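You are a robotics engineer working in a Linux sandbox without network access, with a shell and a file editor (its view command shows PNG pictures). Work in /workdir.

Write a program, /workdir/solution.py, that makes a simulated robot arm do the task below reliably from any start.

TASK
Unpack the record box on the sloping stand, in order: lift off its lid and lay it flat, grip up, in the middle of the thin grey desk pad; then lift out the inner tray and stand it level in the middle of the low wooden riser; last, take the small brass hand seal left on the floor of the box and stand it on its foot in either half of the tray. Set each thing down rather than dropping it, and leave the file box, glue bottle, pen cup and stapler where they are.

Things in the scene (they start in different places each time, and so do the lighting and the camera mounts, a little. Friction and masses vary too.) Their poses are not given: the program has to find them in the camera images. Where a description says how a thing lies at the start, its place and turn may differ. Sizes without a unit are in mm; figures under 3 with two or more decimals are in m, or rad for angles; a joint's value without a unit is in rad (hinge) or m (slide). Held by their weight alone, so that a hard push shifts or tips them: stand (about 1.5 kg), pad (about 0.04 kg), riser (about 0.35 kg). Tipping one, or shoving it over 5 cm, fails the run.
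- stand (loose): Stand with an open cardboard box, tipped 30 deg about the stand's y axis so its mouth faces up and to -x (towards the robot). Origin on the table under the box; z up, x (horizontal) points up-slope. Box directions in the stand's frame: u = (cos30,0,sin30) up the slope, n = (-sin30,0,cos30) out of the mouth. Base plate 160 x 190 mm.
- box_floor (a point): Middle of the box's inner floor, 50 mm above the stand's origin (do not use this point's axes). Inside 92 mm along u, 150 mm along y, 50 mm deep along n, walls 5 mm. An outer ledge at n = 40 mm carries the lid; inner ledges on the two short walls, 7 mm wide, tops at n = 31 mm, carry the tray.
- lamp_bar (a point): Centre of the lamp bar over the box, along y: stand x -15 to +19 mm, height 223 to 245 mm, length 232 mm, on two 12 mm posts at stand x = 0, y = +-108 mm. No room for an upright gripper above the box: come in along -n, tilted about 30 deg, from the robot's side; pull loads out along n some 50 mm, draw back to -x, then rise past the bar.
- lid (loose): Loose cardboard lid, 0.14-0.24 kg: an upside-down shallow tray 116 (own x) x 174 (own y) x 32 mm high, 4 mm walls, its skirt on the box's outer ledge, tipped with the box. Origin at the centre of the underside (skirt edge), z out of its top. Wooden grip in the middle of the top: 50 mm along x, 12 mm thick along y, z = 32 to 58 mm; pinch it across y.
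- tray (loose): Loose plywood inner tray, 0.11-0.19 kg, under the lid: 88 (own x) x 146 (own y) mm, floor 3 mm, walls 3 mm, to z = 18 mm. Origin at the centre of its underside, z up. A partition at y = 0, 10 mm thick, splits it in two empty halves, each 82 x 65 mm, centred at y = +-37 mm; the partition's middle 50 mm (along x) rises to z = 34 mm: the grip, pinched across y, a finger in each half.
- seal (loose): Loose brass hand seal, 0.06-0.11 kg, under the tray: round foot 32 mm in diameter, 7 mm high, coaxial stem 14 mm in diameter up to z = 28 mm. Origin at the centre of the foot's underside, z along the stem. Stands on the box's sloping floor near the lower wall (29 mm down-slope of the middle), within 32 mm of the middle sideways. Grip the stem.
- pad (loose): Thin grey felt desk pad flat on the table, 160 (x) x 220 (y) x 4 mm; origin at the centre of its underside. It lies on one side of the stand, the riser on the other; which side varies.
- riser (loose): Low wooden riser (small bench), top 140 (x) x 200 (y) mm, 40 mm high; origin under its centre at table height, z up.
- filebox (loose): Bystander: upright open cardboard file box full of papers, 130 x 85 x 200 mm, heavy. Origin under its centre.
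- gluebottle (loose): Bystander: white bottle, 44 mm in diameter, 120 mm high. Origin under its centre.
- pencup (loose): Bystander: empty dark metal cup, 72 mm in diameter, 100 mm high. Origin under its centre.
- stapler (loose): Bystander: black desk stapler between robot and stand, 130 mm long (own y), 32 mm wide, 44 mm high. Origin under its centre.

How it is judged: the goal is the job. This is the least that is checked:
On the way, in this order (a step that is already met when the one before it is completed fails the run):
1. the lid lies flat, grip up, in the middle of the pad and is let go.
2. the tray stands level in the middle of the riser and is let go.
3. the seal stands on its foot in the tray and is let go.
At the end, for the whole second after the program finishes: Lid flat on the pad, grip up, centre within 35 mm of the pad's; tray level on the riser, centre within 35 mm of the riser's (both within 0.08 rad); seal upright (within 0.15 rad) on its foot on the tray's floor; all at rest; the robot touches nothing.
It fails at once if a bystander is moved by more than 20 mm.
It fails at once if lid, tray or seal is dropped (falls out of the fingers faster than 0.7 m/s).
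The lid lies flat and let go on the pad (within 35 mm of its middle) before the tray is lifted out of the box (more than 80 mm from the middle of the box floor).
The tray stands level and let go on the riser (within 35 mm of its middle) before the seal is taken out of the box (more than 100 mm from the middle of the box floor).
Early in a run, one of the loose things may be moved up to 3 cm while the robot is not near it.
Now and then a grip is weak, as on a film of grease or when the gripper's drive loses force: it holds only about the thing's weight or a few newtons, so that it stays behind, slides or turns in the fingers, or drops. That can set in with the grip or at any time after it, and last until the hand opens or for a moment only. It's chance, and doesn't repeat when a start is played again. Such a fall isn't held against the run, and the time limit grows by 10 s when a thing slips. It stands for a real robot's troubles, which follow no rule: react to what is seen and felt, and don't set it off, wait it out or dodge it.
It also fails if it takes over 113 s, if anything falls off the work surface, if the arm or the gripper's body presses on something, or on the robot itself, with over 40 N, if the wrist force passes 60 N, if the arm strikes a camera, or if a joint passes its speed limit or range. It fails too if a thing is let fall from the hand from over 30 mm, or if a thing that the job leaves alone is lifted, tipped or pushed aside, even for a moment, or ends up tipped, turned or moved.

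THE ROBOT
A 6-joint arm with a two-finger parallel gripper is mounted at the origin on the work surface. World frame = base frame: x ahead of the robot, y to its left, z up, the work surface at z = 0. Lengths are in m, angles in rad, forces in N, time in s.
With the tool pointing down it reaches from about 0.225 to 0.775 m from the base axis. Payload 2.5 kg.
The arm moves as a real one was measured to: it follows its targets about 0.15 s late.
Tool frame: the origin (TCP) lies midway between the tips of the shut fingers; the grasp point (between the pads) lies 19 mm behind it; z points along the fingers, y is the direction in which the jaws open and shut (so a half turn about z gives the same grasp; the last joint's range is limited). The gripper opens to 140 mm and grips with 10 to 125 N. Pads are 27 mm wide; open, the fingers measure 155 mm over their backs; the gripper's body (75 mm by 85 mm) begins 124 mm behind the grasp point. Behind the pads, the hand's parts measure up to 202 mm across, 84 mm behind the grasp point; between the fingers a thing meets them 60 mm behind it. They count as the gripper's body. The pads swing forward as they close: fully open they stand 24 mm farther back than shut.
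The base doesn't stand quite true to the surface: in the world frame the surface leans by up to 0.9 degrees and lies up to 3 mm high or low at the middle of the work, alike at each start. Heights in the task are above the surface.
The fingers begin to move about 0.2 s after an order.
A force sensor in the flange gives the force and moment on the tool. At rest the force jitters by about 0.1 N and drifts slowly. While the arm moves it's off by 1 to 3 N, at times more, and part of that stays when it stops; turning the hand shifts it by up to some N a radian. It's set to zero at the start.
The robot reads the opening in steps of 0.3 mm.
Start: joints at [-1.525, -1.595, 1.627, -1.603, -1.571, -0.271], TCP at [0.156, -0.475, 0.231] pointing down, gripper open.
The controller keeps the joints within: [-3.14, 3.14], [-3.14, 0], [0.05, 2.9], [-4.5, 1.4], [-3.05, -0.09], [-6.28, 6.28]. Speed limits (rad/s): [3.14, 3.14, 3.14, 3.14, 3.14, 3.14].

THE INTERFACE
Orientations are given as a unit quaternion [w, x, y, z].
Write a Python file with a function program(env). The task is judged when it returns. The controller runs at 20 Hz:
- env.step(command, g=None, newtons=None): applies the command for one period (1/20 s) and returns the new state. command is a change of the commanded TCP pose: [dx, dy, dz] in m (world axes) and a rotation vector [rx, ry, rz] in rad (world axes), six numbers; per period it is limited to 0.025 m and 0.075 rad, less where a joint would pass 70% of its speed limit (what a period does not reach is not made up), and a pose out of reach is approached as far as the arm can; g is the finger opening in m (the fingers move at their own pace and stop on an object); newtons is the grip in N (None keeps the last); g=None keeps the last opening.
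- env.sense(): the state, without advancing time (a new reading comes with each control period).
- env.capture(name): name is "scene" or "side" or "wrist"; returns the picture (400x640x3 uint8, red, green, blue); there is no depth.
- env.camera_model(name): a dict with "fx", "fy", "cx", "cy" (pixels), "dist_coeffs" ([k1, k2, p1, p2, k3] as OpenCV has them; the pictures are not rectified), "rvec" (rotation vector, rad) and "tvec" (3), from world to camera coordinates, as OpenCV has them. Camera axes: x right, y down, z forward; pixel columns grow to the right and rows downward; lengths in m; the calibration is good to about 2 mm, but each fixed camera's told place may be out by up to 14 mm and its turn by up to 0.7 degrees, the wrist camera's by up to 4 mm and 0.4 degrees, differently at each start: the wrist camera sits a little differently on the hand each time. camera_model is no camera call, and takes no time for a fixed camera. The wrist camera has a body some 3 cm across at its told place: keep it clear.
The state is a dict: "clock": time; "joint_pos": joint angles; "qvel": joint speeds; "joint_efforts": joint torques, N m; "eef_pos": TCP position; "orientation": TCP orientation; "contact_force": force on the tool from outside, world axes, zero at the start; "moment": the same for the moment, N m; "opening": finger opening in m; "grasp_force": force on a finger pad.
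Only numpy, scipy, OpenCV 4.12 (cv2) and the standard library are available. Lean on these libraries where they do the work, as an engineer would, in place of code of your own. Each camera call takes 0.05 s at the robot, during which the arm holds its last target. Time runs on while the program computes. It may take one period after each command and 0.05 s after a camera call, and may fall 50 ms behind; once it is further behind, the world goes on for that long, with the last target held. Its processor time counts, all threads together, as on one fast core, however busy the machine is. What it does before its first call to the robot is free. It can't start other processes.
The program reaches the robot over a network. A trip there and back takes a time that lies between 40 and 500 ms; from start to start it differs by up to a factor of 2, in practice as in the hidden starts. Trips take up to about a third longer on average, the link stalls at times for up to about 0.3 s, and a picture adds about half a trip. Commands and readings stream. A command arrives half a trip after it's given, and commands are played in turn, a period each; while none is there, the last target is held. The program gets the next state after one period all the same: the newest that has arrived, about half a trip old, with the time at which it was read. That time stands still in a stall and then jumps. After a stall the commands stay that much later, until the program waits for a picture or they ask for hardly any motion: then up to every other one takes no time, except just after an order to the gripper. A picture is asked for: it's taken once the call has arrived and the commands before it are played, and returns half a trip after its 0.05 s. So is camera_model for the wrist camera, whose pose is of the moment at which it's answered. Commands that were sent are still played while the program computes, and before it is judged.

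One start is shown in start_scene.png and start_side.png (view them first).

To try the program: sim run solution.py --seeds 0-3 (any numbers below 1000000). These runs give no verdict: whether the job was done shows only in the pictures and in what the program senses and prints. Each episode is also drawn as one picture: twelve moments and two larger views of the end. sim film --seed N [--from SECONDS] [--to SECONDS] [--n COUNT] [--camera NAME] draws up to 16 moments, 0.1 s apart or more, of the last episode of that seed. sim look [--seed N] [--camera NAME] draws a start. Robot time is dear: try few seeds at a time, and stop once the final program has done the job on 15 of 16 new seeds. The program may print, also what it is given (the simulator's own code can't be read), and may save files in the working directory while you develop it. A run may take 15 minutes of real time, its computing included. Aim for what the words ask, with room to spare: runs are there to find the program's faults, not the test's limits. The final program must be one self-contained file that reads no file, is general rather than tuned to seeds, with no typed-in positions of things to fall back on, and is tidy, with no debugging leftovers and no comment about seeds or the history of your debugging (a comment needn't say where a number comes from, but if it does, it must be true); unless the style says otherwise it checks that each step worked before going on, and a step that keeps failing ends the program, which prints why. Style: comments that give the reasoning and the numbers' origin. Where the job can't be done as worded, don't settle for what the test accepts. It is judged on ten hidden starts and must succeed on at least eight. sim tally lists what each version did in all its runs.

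View /workdir/start_scene.png

View /workdir/start_side.png

```bash
cd /workdir; ls -la; sim --help; sim run --help; sim look --help; sim film --help; nproc; python3 -c "import cv2,scipy,numpy;print(cv2.__version__,scipy.__version__,numpy.__version__)"
```

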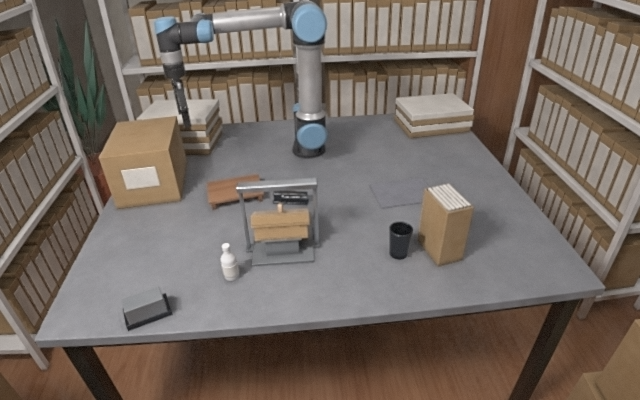

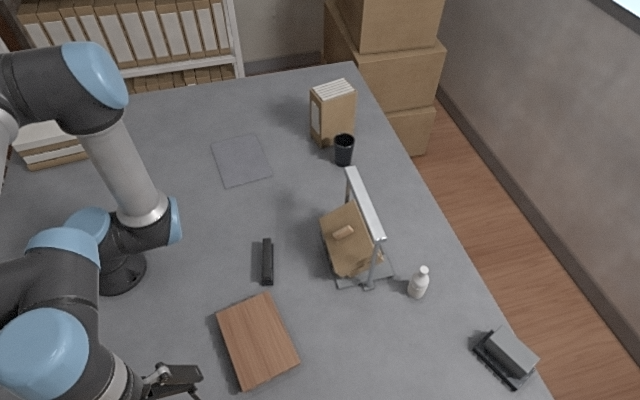

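```text
total 700
drwxr-xr-x  3 agent agent   4096 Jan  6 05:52 .
drwxr-xr-x 23 root  root    4096 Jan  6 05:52 ..
drwxr-xr-x  2 agent agent   4096 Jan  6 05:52 pics
-rw-r--r--  1 agent agent 364439 Jan  1  1970 start_scene.png
-rw-r--r--  1 agent agent 339544 Jan  1  1970 start_side.png
usage: sim [-h] {run,look,film,tally} ...

positional arguments:
  {run,look,film,tally}

options:
  -h, --help            show this help message and exit
usage: sim run [-h] [--seeds SEEDS] [--film] program

positional arguments:
  program

options:
  -h, --help     show this help message and exit
  --seeds SEEDS
  --film
usage: sim look [-h] [--seed SEED] [--camera CAMERA]

options:
  -h, --help       show this help message and exit
  --seed SEED
  --camera CAMERA
usage: sim film [-h] [--seed SEED] [--from START] [--to STOP] [--n N]
                [--camera CAMERA]

options:
  -h, --help       show this help message and exit
  --seed SEED
  --from START
  --to STOP
  --n N
  --camera CAMERA
4
4.12.0 1.16.1 2.3.5
```

```bash
cd /workdir; for s in 1 2 3 4; do sim look --seed $s; done; sim look --seed 1 --camera wrist; ls pics; sim tally
```

```text
picture: /workdir/pics/look_1.png
picture: /workdir/pics/look_2.png
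picture: /workdir/pics/look_3.png
picture: /workdir/pics/look_4.png
picture: /workdir/pics/look_5.png
look_1.png
look_2.png
look_3.png
look_4.png
look_5.png
no runs yet
```

```bash
cd /workdir; python3 -c "
import cv2,numpy as np
ims=[cv2.imread(f'pics/look_{i}.png') for i in range(1,6)]
print([i.shape for i in ims])
"
```

View /workdir/pics/look_1.png

View /workdir/pics/look_5.png

```text
[(400, 640, 3), (400, 640, 3), (400, 640, 3), (400, 640, 3), (400, 640, 3)]
```

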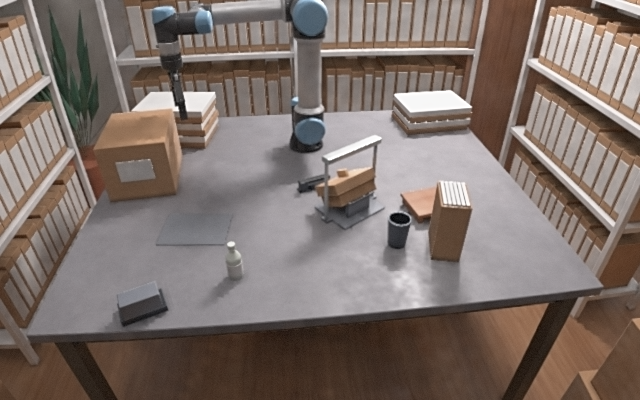

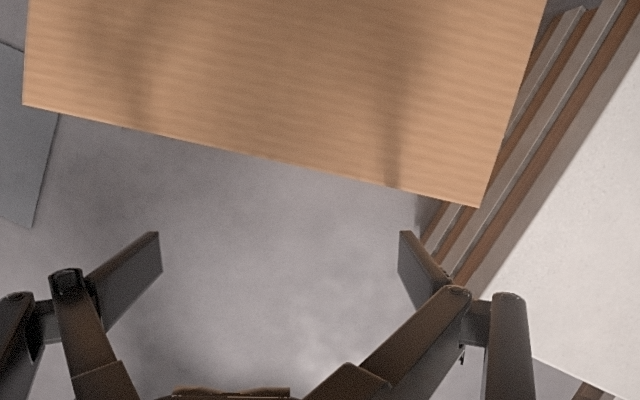

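```bash
cd /workdir; for s in 5 6 7 8; do sim look --seed $s; done; for s in 1 2 3 4 5 6 7 8; do sim look --seed $s --camera side; done; ls pics; python3 -c "
import cv2,numpy as np
def mont(ids,name):
    ims=[cv2.imread(f'pics/look_{i}.png') for i in ids]
    cv2.imwrite(name,np.vstack([np.hstack(ims[i:i+2]) for i in range(0,8,2)]))
mont([1,2,3,4,6,7,8,9],'m1.png'); mont(range(10,18),'m2.png')
"
```

View /workdir/m1.png

View /workdir/m2.png

```text
picture: /workdir/pics/look_6.png
picture: /workdir/pics/look_7.png
picture: /workdir/pics/look_8.png
picture: /workdir/pics/look_9.png
picture: /workdir/pics/look_10.png
picture: /workdir/pics/look_11.png
picture: /workdir/pics/look_12.png
picture: /workdir/pics/look_13.png
picture: /workdir/pics/look_14.png
picture: /workdir/pics/look_15.png
picture: /workdir/pics/look_16.png
picture: /workdir/pics/look_17.png
look_1.png
look_10.png
look_11.png
look_12.png
look_13.png
look_14.png
look_15.png
look_16.png
look_17.png
look_2.png
look_3.png
look_4.png
look_5.png
look_6.png
look_7.png
look_8.png
look_9.png
```

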